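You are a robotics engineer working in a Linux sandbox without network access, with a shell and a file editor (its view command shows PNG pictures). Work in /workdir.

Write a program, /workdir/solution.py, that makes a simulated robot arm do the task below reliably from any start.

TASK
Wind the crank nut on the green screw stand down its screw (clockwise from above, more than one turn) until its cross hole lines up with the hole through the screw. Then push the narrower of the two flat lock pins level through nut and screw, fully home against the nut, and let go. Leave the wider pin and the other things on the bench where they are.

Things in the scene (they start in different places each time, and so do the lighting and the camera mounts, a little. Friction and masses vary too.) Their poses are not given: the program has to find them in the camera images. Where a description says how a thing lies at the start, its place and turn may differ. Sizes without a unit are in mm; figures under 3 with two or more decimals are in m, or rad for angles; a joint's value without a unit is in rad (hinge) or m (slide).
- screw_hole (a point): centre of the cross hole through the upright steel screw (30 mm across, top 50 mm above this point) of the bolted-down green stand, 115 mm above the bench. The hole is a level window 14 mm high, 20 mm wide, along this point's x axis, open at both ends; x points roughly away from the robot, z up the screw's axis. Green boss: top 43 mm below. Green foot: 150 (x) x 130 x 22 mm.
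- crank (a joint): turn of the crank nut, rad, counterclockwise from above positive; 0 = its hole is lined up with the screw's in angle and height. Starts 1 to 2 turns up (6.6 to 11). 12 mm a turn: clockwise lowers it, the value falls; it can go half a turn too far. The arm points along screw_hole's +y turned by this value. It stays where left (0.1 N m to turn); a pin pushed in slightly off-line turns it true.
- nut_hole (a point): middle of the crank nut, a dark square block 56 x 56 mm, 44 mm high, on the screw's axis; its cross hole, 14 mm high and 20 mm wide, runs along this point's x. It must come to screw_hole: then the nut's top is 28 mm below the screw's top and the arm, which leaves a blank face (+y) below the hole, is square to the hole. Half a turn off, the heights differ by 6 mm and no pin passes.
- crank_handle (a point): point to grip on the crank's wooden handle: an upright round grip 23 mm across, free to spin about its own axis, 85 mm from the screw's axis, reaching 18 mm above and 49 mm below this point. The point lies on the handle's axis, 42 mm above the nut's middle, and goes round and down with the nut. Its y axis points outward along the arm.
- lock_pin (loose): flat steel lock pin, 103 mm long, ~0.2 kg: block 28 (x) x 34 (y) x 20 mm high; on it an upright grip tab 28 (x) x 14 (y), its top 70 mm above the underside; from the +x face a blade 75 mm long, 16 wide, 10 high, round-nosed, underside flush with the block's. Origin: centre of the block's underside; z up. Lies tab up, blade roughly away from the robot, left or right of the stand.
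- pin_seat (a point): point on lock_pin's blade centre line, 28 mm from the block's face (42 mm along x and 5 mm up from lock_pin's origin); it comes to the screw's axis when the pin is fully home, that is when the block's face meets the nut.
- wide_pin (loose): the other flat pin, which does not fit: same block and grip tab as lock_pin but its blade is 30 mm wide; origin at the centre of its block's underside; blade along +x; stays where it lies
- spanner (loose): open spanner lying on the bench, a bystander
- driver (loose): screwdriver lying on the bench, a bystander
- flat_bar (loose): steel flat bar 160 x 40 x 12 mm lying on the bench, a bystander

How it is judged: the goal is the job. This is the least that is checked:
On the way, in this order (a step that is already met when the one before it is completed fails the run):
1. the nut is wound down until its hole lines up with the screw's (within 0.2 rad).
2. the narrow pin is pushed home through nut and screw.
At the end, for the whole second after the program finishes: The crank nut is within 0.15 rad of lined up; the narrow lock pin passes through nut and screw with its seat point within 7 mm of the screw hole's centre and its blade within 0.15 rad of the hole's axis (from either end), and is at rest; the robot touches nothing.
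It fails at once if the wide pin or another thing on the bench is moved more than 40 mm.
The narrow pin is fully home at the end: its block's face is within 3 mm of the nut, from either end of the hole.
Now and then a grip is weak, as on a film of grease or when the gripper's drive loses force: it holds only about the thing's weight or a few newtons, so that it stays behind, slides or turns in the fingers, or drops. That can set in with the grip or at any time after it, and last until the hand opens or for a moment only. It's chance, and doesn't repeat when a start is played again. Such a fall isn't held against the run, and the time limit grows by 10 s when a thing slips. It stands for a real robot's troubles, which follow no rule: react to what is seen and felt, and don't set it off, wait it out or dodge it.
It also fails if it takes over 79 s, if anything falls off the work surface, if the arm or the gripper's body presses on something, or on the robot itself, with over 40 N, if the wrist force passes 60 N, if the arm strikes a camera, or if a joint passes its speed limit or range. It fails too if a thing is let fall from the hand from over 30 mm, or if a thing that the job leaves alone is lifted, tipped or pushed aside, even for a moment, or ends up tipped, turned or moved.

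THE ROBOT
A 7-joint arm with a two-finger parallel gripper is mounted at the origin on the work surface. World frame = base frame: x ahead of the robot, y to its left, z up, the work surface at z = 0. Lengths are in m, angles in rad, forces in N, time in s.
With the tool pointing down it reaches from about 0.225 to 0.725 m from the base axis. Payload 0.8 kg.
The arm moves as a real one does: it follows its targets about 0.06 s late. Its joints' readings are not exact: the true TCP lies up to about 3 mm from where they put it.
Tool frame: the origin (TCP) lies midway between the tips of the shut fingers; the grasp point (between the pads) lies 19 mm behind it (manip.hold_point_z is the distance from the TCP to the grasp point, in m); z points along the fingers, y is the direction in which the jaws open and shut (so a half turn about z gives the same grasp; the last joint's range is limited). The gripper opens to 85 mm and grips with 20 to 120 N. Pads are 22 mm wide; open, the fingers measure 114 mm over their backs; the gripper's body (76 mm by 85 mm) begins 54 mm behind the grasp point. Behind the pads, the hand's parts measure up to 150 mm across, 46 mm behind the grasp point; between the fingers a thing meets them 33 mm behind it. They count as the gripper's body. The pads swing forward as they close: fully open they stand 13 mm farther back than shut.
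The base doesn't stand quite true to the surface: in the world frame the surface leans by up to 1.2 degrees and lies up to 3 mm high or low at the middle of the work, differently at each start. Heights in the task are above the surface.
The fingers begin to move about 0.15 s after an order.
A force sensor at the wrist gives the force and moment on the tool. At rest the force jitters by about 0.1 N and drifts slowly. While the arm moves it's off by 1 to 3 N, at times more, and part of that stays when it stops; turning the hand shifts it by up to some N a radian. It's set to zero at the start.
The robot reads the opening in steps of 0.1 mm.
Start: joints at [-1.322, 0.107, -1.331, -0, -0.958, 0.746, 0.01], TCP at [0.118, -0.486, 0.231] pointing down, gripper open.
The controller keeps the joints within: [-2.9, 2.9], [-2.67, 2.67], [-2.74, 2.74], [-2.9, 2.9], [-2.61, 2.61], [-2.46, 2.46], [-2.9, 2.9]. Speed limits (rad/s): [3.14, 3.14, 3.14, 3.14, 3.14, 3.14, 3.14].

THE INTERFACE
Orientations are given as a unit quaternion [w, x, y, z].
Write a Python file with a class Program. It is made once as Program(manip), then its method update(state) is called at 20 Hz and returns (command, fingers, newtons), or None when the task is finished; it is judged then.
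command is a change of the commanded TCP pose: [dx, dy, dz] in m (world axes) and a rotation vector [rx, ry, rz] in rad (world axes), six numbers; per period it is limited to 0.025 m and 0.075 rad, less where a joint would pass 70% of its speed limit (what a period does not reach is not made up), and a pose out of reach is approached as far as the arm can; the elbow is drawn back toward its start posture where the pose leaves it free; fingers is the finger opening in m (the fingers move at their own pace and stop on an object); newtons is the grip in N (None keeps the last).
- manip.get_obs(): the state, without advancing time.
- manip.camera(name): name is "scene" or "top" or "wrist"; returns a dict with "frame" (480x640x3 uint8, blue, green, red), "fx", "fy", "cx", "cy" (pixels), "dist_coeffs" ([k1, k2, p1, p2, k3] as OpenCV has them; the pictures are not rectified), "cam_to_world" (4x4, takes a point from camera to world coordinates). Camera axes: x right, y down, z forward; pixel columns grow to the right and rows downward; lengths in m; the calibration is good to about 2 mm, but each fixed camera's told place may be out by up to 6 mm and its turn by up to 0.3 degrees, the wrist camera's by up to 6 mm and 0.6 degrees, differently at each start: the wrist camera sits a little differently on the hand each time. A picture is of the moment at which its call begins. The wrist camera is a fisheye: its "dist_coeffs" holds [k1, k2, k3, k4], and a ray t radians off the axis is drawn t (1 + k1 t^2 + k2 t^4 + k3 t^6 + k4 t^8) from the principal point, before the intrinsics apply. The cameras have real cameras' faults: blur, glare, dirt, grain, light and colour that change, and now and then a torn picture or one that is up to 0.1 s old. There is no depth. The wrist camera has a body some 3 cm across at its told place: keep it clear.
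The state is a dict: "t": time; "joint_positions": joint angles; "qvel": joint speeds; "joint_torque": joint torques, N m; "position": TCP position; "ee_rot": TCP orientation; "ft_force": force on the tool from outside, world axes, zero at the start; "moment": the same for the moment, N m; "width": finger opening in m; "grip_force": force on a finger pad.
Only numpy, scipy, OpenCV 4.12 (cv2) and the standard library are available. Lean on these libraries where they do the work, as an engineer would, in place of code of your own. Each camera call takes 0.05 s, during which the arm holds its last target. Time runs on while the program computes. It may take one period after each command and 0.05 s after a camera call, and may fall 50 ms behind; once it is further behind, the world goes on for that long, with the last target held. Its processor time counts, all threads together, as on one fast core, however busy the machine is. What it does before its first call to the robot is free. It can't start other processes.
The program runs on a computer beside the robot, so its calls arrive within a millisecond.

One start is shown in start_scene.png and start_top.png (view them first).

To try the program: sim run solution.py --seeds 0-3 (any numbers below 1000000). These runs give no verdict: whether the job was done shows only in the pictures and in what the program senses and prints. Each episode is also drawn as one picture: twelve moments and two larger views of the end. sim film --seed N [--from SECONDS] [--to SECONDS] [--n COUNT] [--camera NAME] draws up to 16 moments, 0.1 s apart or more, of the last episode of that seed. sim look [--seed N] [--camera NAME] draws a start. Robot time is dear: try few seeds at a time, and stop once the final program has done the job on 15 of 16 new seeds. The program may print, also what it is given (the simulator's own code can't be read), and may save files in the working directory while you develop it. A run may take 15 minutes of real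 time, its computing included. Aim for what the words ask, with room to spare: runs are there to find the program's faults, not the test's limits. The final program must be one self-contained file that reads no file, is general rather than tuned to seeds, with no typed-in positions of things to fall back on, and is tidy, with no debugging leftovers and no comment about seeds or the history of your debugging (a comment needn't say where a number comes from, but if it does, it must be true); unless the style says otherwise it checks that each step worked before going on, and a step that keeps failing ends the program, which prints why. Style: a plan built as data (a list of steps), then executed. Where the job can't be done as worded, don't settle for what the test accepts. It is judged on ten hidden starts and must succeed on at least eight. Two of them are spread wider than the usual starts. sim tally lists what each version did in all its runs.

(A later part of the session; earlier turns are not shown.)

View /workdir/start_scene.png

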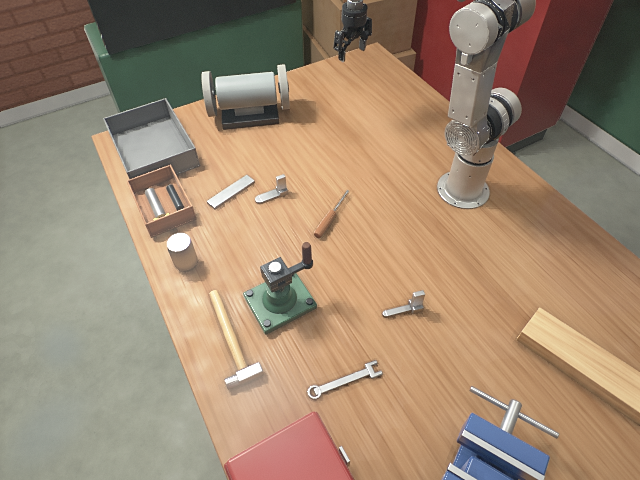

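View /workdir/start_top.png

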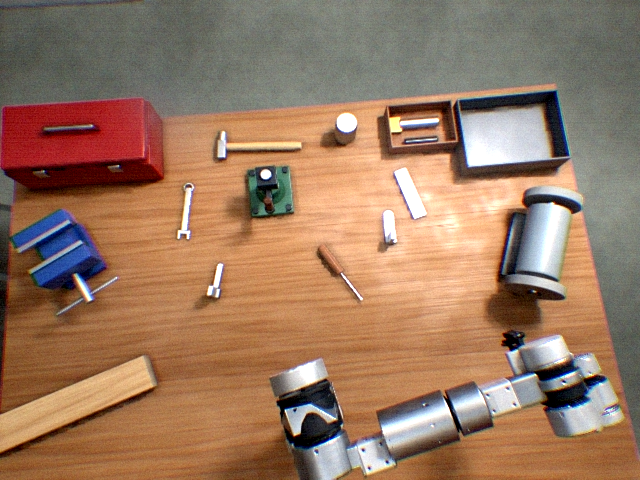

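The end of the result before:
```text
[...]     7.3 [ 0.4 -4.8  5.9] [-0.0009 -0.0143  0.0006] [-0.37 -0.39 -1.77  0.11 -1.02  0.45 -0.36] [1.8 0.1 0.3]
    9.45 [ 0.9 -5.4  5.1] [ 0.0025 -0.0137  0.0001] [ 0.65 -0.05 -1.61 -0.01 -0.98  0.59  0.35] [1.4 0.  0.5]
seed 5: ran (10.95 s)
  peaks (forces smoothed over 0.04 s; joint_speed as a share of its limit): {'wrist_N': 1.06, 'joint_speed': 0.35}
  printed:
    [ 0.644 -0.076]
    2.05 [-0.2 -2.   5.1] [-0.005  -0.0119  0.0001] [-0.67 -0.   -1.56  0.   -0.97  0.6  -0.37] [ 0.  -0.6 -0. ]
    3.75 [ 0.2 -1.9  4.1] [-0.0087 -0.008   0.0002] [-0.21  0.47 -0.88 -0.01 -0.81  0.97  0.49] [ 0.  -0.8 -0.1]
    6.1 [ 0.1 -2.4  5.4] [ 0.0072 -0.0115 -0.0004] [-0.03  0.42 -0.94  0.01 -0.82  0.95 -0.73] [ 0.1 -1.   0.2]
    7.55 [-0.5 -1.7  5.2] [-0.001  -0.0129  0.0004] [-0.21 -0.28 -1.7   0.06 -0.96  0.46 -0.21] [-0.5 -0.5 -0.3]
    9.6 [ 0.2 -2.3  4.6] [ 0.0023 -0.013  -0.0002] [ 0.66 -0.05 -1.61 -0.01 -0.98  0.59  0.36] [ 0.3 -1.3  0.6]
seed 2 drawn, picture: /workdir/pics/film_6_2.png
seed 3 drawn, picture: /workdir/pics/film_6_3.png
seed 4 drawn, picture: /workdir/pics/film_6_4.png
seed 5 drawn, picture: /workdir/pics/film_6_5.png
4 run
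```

```bash
cd /workdir; cat > show.py <<'E'
import pickle,sys,cv2,numpy as np
ims=[]
for f in sys.argv[1:]:
    sh,log=pickle.load(open(f,'rb'))[:2]
    ims+= [c['frame'] for c in sh if c['name']=='wrist']
while len(ims)%3: ims.append(ims[0]*0)
cv2.imwrite('a.png',np.vstack([np.hstack(ims[i:i+3]) for i in range(0,len(ims),3)]))
E
python3 show.py data/p1_0.pkl data/p1_1.pkl; cp a.png b.png;python3 show.py data/p1_2.pkl data/p1_3.pkl
python3 -c "
import pickle,numpy as np
np.set_printoptions(precision=4,suppress=True,linewidth=200)
from scipy.spatial.transform import Rotation as Rot
for k in range(4):
  sh,log=pickle.load(open(f'data/p1_{k}.pkl','rb'))
  print(k)
  for st,c in log[:3]: print(st['t'],st['position'],st['ee_rot'])
  for c in sh:
    if c['name']=='wrist':
      st=c['st'];T=np.eye(4);T[:3,:3]=Rot.from_quat(st['ee_rot'],scalar_first=True).as_matrix();T[:3,3]=st['position']
      H=np.linalg.inv(T)@c['cam_to_world'];print(H[:3,3],Rot.from_matrix(H[:3,:3]).as_rotvec())
p=log[0][0]['position'].copy()
for st,c in log[:75]:
  print(round(st['t'],2),(st['position']-p)*1e3,c[0][:3]*1e3,st['ft_force']); p+=c[0][:3]
"
```

View /workdir/b.png

View /workdir/a.png

```text
0
0.0 [ 0.1185 -0.4843  0.2309] [-0.0015  0.7864 -0.6177 -0.001 ]
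0.3 [ 0.1185 -0.4843  0.231 ] [-0.0015  0.7864 -0.6177 -0.0009]
0.35 [ 0.1187 -0.4842  0.2312] [-0.0012  0.7871 -0.6168 -0.0009]
[ 0.0755  0.0219 -0.143 ] [-0.2372 -0.2379  1.5584]
[ 0.0754  0.0219 -0.1431] [-0.2372 -0.2378  1.5584]
[ 0.0757  0.022  -0.1432] [-0.2365 -0.2375  1.5587]
[ 0.0755  0.0219 -0.143 ] [-0.2372 -0.2379  1.5585]
[ 0.0756  0.0218 -0.1434] [-0.2363 -0.2372  1.5583]
[ 0.0755  0.022  -0.1426] [-0.2381 -0.2381  1.5585]
1
0.0 [ 0.1173 -0.4805  0.2255] [-0.005   0.7863 -0.6178 -0.0055]
0.3 [ 0.1173 -0.4806  0.2255] [-0.0049  0.7863 -0.6178 -0.0054]
0.35 [ 0.1175 -0.4804  0.2257] [-0.0047  0.787  -0.6169 -0.0054]
[ 0.0755  0.0219 -0.143 ] [-0.2372 -0.2379  1.5584]
[ 0.0754  0.0219 -0.1431] [-0.2373 -0.2379  1.5585]
[ 0.0754  0.0217 -0.1424] [-0.2384 -0.2385  1.558 ]
[ 0.0755  0.0219 -0.1431] [-0.2372 -0.2378  1.5584]
[ 0.0754  0.0217 -0.1432] [-0.237  -0.2378  1.5583]
[ 0.0756  0.022  -0.143 ] [-0.237  -0.2376  1.5587]
2
0.0 [ 0.1183 -0.4837  0.2263] [-0.0045  0.7863 -0.6178 -0.0048]
0.3 [ 0.1183 -0.484   0.2266] [-0.0042  0.7864 -0.6177 -0.0045]
0.35 [ 0.1186 -0.4839  0.2267] [-0.0039  0.7871 -0.6168 -0.0044]
[ 0.0755  0.0219 -0.1431] [-0.2371 -0.2377  1.5585]
[ 0.0754  0.0219 -0.1431] [-0.2372 -0.2378  1.5585]
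[ 0.0757  0.0219 -0.1432] [-0.2364 -0.2374  1.5586]
[ 0.0755  0.0219 -0.1431] [-0.2373 -0.2379  1.5585]
[ 0.0754  0.0218 -0.1432] [-0.237  -0.2377  1.5583]
[ 0.0756  0.022  -0.1428] [-0.2374 -0.2378  1.5586]
3
0.0 [ 0.1182 -0.4836  0.2263] [-0.0045  0.7863 -0.6178 -0.0048]
0.3 [ 0.1183 -0.4839  0.2266] [-0.0042  0.7863 -0.6178 -0.0045]
0.35 [ 0.1186 -0.4839  0.2267] [-0.0039  0.7871 -0.6168 -0.0044]
[ 0.0755  0.0219 -0.1431] [-0.2371 -0.2377  1.5585]
[ 0.0754  0.0219 -0.1431] [-0.2372 -0.2378  1.5585]
[ 0.0754  0.0216 -0.1423] [-0.2385 -0.2384  1.5579]
[ 0.0756  0.0218 -0.1431] [-0.2371 -0.2378  1.5583]
[ 0.0754  0.0218 -0.1433] [-0.237  -0.2376  1.5583]
[ 0.0756  0.022  -0.143 ] [-0.237  -0.2376  1.5587]
0.0 [0. 0. 0.] [ 0.6622  0.5304 -0.1541] [0. 0. 0.]
0.3 [-0.5694 -0.8136  0.519 ] [ 1.9793  1.5854 -0.4607] [ 0.0225 -0.3742  0.1203]
0.35 [-2.3326 -2.362   1.0468] [ 3.2747  2.6231 -0.7623] [-0.5379 -0.3096 -0.0614]
0.4 [-3.9026 -4.4755  2.23  ] [ 4.5342  3.6319 -1.0554] [-0.7001 -0.8611  0.3567]
0.45 [-4.7674 -6.3653  3.8564] [ 5.7441  4.6011 -1.3371] [-0.8245 -0.641   0.8169]
0.5 [-5.6353 -7.668   5.1483] [ 6.891   5.5198 -1.604 ] [-0.5342 -0.1933 -0.3714]
0.55 [-6.7801 -8.2139  5.8559] [ 7.9624  6.378  -1.8534] [-0.8528 -0.8193  0.4167]
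0.6 [-7.7477 -8.6538  6.2972] [ 8.9466  7.1663 -2.0825] [-0.5673 -0.2883 -0.1413]
0.65 [-8.5948 -9.3491  6.7662] [ 9.8328  7.8761 -2.2888] [0.1646 0.0028 0.4233]
0.7 [ -9.4945 -10.1213   7.2228] [10.6112  8.4997 -2.47  ] [ 0.3146 -1.0904  0.5877]
0.75 [-10.2581 -10.7401   7.5958] [11.2734  9.0301 -2.6241] [-0.3852  0.076  -0.0762]
0.8 [-10.8883 -11.2364   7.8811] [11.812   9.4616 -2.7495] [ 0.2354  1.0858 -0.663 ]
0.85 [-11.458  -11.6503   8.1159] [12.2213  9.7894 -2.8448] [ 0.9991 -0.7772 -0.8256]
0.9 [-11.8829 -11.9715   8.3218] [12.4966 10.0099 -2.9089] [ 0.5133 -0.2594 -0.5407]
0.95 [-12.1563 -12.1775   8.4794] [12.6351 10.1208 -2.9411] [-0.2699  0.6352  1.0977]
1.0 [-12.3077 -12.273    8.5858] [12.6351 10.1208 -2.9411] [-1.8465  0.7447  1.9369]
1.05 [-12.3217 -12.2536   8.6337] [12.4966 10.0099 -2.9089] [-2.4829 -0.1442  0.5482]
1.1 [-12.0734 -12.044    8.6281] [12.2213  9.7894 -2.8448] [-1.2997 -0.731   2.3293]
1.15 [-11.761  -11.5785   8.552 ] [11.812   9.4616 -2.7495] [-0.2711 -0.2967  2.8308]
1.2 [-11.6169 -10.7389   8.368 ] [11.2734  9.0301 -2.6241] [-0.9436  1.1297  0.8125]
1.25 [-11.3496  -9.8744   8.1051] [10.6112  8.4997 -2.47  ] [-1.3717  0.0951  0.7198]
1.3 [-10.6864  -9.224    8.1655] [ 9.8328  7.8761 -2.2888] [-0.0561  1.361   0.013 ]
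1.35 [-9.7128 -8.6941  8.657 ] [ 8.9466  7.1663 -2.0825] [-0.4483 -0.2745 -0.7377]
1.4 [-8.5448 -8.208   8.7656] [ 7.9624  6.378  -1.8534] [ 1.0489 -1.7677 -0.0427]
1.45 [-7.6301 -7.2523  8.3999] [ 6.891   5.5198 -1.604 ] [ 1.4965 -0.8878 -0.2325]
1.5 [-6.6693 -6.1642  7.947 ] [ 5.7441  4.6011 -1.3371] [-0.5773 -0.7209 -0.0238]
1.55 [-5.5495 -5.1581  7.4798] [ 4.5342  3.6319 -1.0554] [ 0.7875 -0.0503 -0.3437]
1.6 [-4.5897 -3.9315  6.7593] [ 3.2747  2.6231 -0.7623] [ 0.9997  0.6458 -0.7645]
1.65 [-3.6782 -2.5981  5.8282] [ 1.9793  1.5854 -0.4607] [ 0.538   0.7376 -0.4096]
1.7 [-2.6216 -1.584   4.925 ] [ 0.6622  0.5304 -0.1541] [-0.0764  0.1715 -0.3156]
1.75 [-1.4346 -0.7815  4.3428] [0. 0. 0.] [-0.1942 -0.5024  0.6288]
1.8 [-0.6366 -0.6964  4.3082] [0. 0. 0.] [ 0.0029 -0.5393 -0.118 ]
1.85 [-0.6258 -1.3888  4.6644] [0. 0. 0.] [-0.0687 -0.9953 -0.3147]
1.9 [-0.3486 -1.6309  4.9847] [0. 0. 0.] [-0.0104 -0.6799  0.144 ]
1.95 [-0.0989 -1.6106  5.1001] [0. 0. 0.] [-0.0495 -0.4105  0.1346]
2.0 [-0.2477 -1.8616  5.1158] [0. 0. 0.] [-0.1551 -0.7347  0.0688]
2.05 [-0.2279 -2.0132  5.0918] [0.8249 0.5206 0.2705] [ 0.008  -0.6356 -0.0307]
2.15 [-1.0233 -2.5865  4.7354] [2.4636 1.5549 0.8077] [-0.3362 -0.4992 -0.2103]
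2.2 [-3.1066 -4.2824  4.0996] [4.069  2.5681 1.3341] [-1.2339 -0.6971 -0.5177]
2.25 [-4.9219 -5.7946  3.4357] [5.6193 3.5466 1.8424] [-1.9128 -1.4876  0.0199]
2.3 [-6.3061 -6.4342  2.9114] [7.0937 4.4772 2.3258] [-0.6412 -1.4463  0.194 ]
2.35 [-7.6335 -7.2876  2.4956] [8.4721 5.3471 2.7777] [-1.8487 -0.683   0.0993]
2.4 [-8.9419 -8.221   2.0636] [9.7359 6.1448 3.1921] [-1.4566 -2.525   0.1781]
2.45 [-10.0499  -8.7897   1.5952] [10.8681  6.8594  3.5633] [-0.864  -2.0379  0.7875]
2.5 [-11.0311  -9.2449   1.1496] [11.8533  7.4812  3.8863] [-0.6265 -1.0775  0.7723]
2.55 [-11.9295  -9.7463   0.764 ] [12.6783  8.0019  4.1568] [-0.2809 -1.3056 -0.1359]
2.6 [-12.7092 -10.2243   0.4266] [13.3317  8.4143  4.3711] [ 0.5275 -0.7795  0.8632]
2.65 [-13.3038 -10.5689   0.1292] [13.8049  8.7129  4.5262] [-0.4434 -0.7379  1.3044]
2.7 [-13.7078 -10.7623  -0.1408] [14.0914  8.8938  4.6201] [ 0.4033 -0.319   0.8319]
2.75 [-13.9288 -10.8277  -0.3803] [14.1873  8.9543  4.6516] [-0.176  -0.615  -0.3819]
2.8 [-13.9629 -10.7746  -0.5841] [14.0914  8.8938  4.6201] [ 0.8062 -0.4845  0.1309]
2.85 [-13.8017 -10.5907  -0.7534] [13.8049  8.7129  4.5262] [ 0.0253 -0.3763 -0.3479]
2.9 [-13.4477 -10.2747  -0.8885] [13.3317  8.4143  4.3711] [ 1.1936 -0.8432 -0.233 ]
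2.95 [-12.9104  -9.8369  -0.9878] [12.6783  8.0019  4.1568] [ 1.1692 -0.7098  0.7669]
3.0 [-12.1962  -9.2815  -1.0556] [11.8533  7.4812  3.8863] [ 0.713  -2.1672  0.8121]
3.05 [-11.3132  -8.6269  -1.0795] [10.8681  6.8594  3.5633] [ 0.6005 -0.8044 -1.2195]
3.1 [-10.2676  -7.8657  -1.0622] [9.7359 6.1448 3.1921] [-0.2486 -0.341   0.8214]
3.15 [-9.0811 -7.0198 -1.0063] [8.4721 5.3471 2.7777] [ 0.1106 -1.8677  0.4752]
3.2 [-7.7641 -6.0997 -0.9003] [7.0937 4.4772 2.3258] [ 1.7168 -0.8894  1.821 ]
3.25 [-6.334  -5.1203 -0.7459] [5.6193 3.5466 1.8424] [0.0193 0.1639 2.0893]
3.3 [-4.812  -4.0903 -0.5381] [4.069  2.5681 1.3341] [ 0.4338 -0.0292  2.5246]
3.35 [-3.2118 -3.0338 -0.259 ] [2.4636 1.5549 0.8077] [0.9924 0.2344 0.9985]
3.4 [-1.5609 -1.9588  0.08  ] [0.8249 0.5206 0.2705] [ 0.3966 -0.3412 -0.0671]
3.45 [ 0.0006 -0.9708  0.5234] [0. 0. 0.] [ 0.0859 -0.4331  0.0713]
3.5 [ 0.4256 -0.6595  1.0849] [0. 0. 0.] [ 0.409  -0.3454 -0.7093]
3.55 [-0.1268 -1.4096  1.9144] [0. 0. 0.] [-0.1979 -0.9649 -0.0616]
3.6 [-0.0605 -2.2389  2.5579] [0. 0. 0.] [-0.2373 -0.7454  0.138 ]
3.65 [-0.0255 -1.9856  2.8796] [0. 0. 0.] [-0.0758 -0.1939 -0.477 ]
3.7 [ 0.0286 -1.6455  3.3657] [0. 0. 0.] [ 0.2548 -0.0314 -0.1278]
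3.75 [ 0.1767 -1.931   4.0927] [0.    0.185 0.   ] [ 0.0379 -0.819  -0.0963]
3.85 [ 0.3312 -2.2775  5.0871] [0.     0.5537 0.    ] [-0.2026 -1.177  -0.1121]
3.9 [ 0.3573 -2.5793  5.2359] [0.     0.9191 0.    ] [-0.0923 -0.2383 -0.34  ]
3.95 [ 0.3477 -3.6476  5.488 ] [0.     1.2788 0.    ] [-0.4354 -0.7475  0.1425]
4.0 [ 0.1455 -4.6616  5.7412] [0.     1.6306 0.    ] [ 0.4178 -0.9376  0.0907]
4.05 [-0.0033 -4.9823  5.8035] [0.     1.9724 0.    ] [ 0.8301 -1.1411  0.8572]
```

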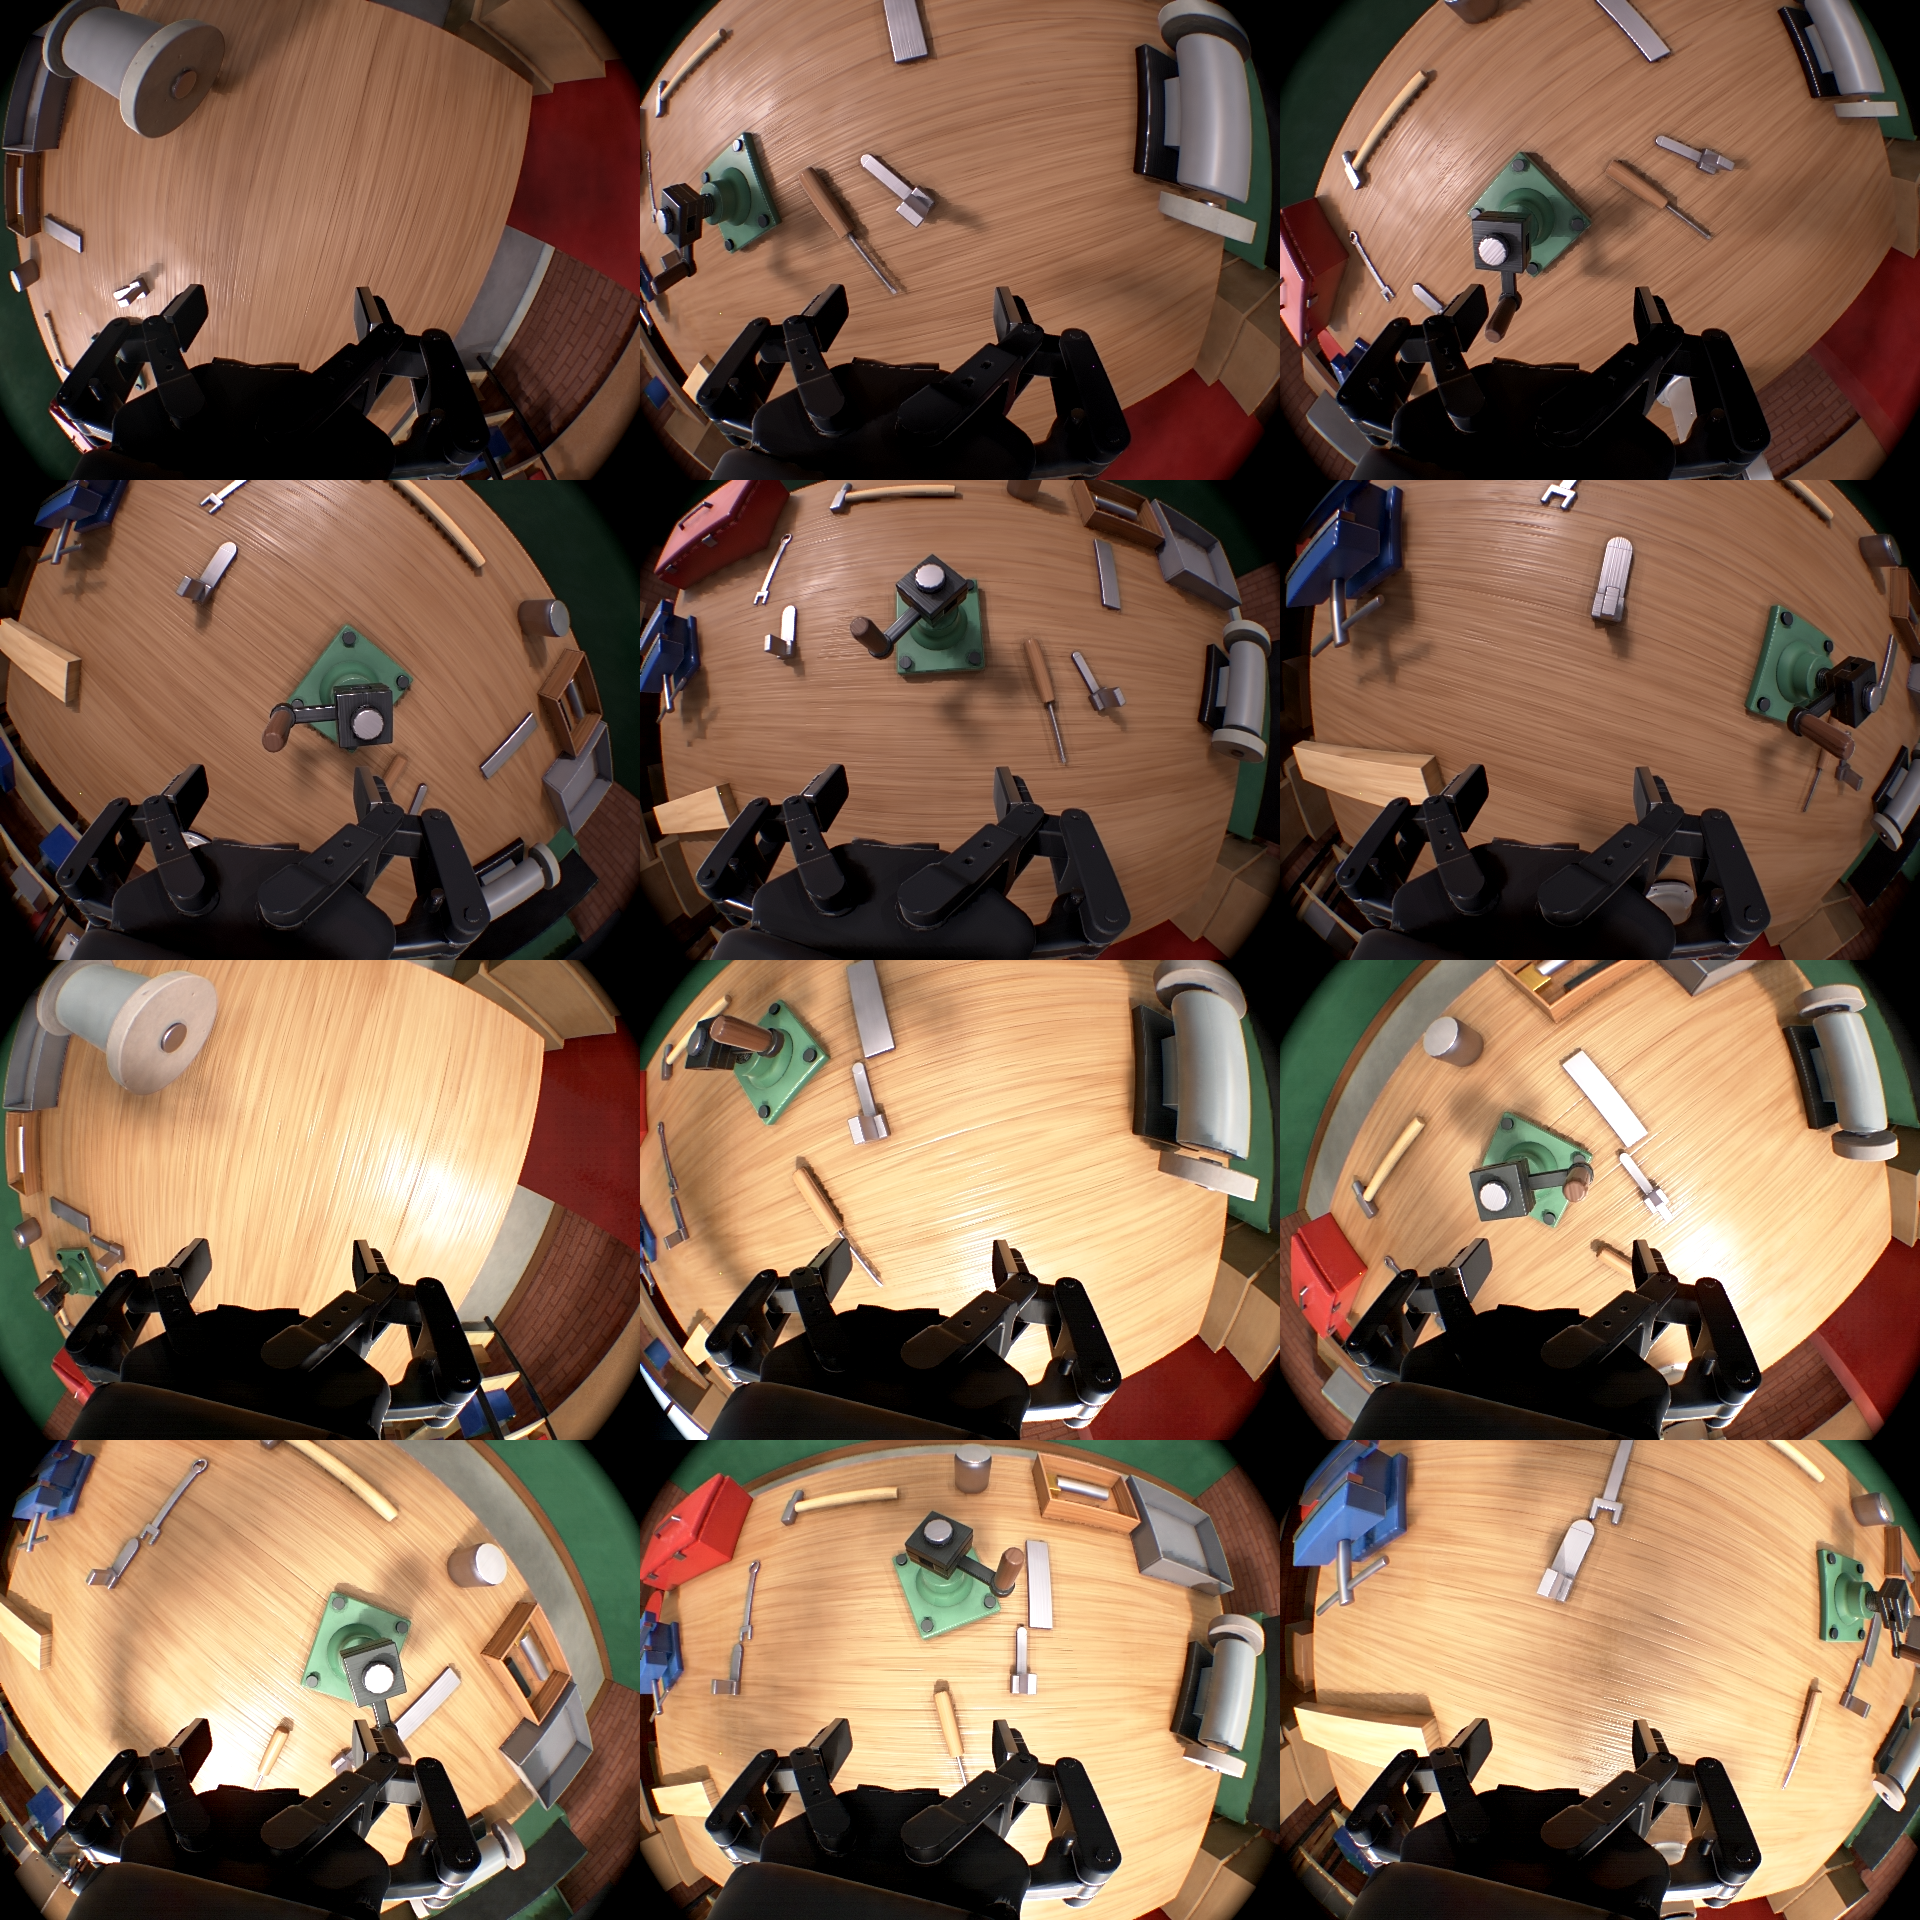

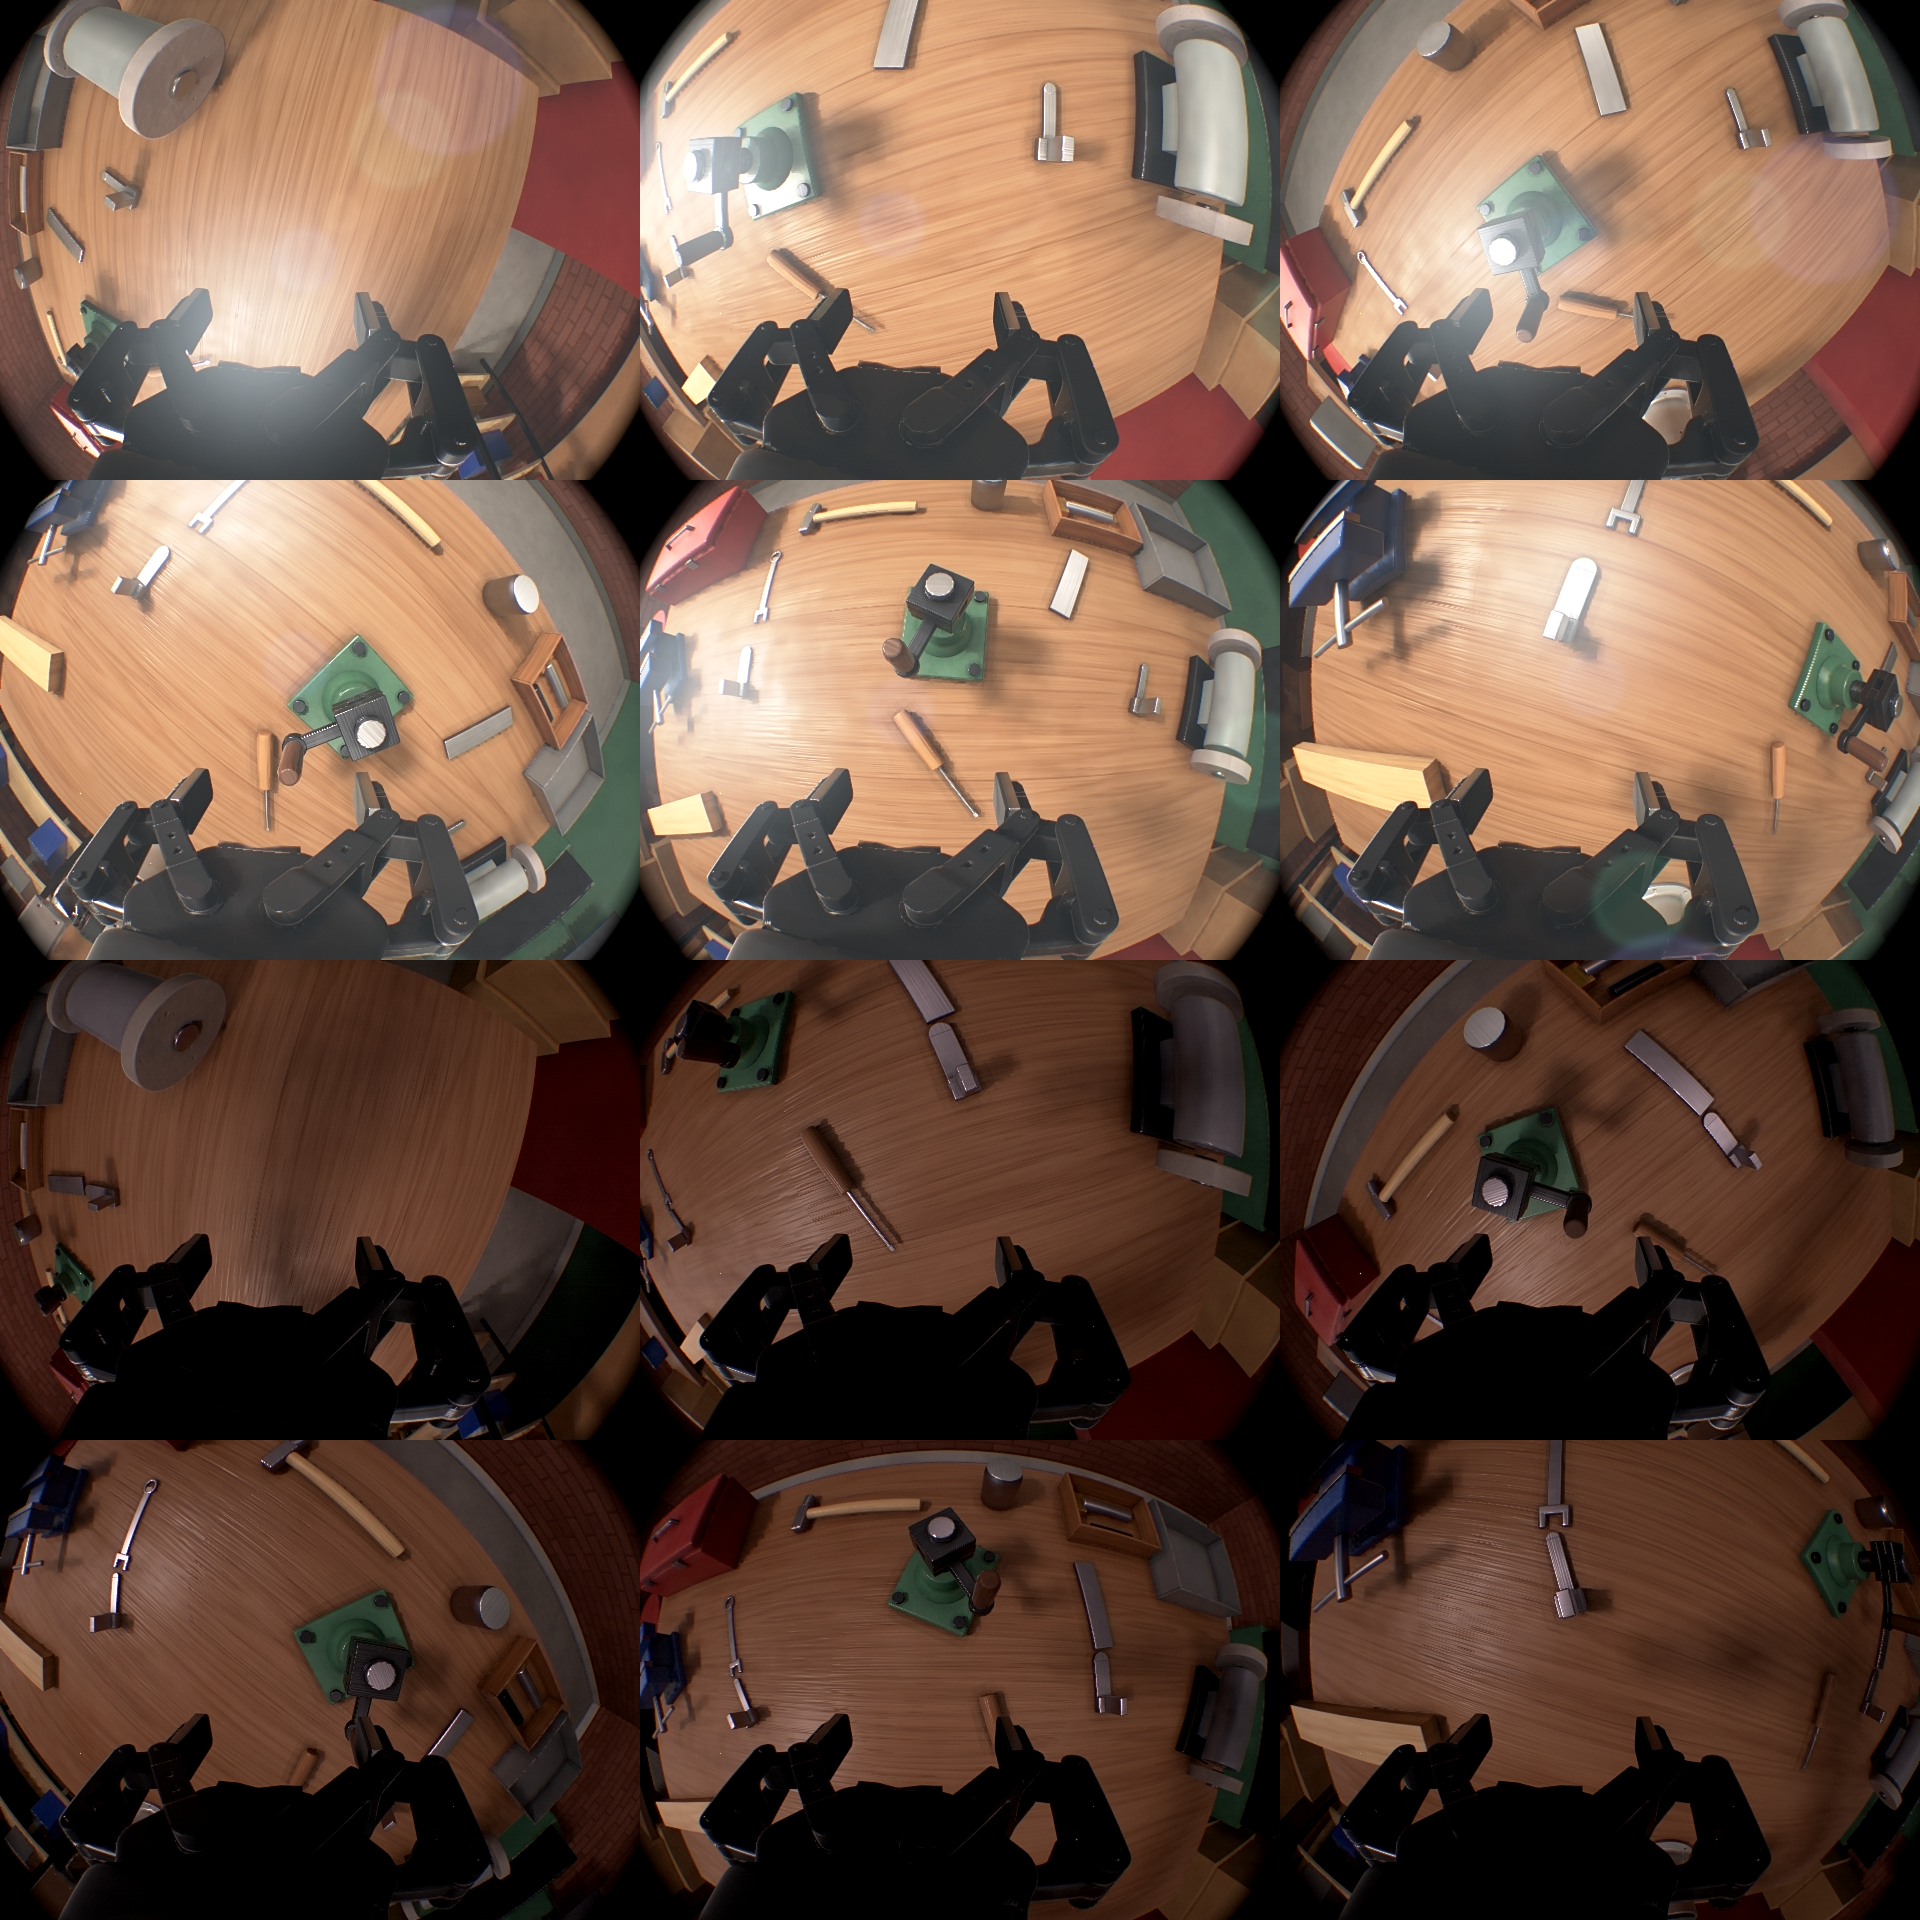

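```bash
cd /workdir; python3 -c "
import pickle,cv2,numpy as np
W=[[c['frame'] for c in pickle.load(open(f'data/p1_{k}.pkl','rb'))[0] if c['name']=='wrist'] for k in range(4)]
def cr(k,i,x,y,r=80): 
  a=W[k][i][max(y-r,0):max(y-r,0)+2*r,max(x-r,0):max(x-r,0)+2*r]; a=(255*(a/255.)**.7).astype('uint8'); return cv2.resize(a,(640,640),interpolation=cv2.INTER_CUBIC)
cv2.imwrite('a.png',np.vstack([np.hstack([cr(0,3,345,230),cr(0,4,295,140),cr(0,5,560,210)]),np.hstack([cr(1,1,120,95),cr(2,1,80,200),cr(2,5,535,200)]),np.hstack([cr(2,1,260,190,50),cr(2,5,335,100,50),cr(1,1,228,145,50)])]))
"
```

View /workdir/a.png

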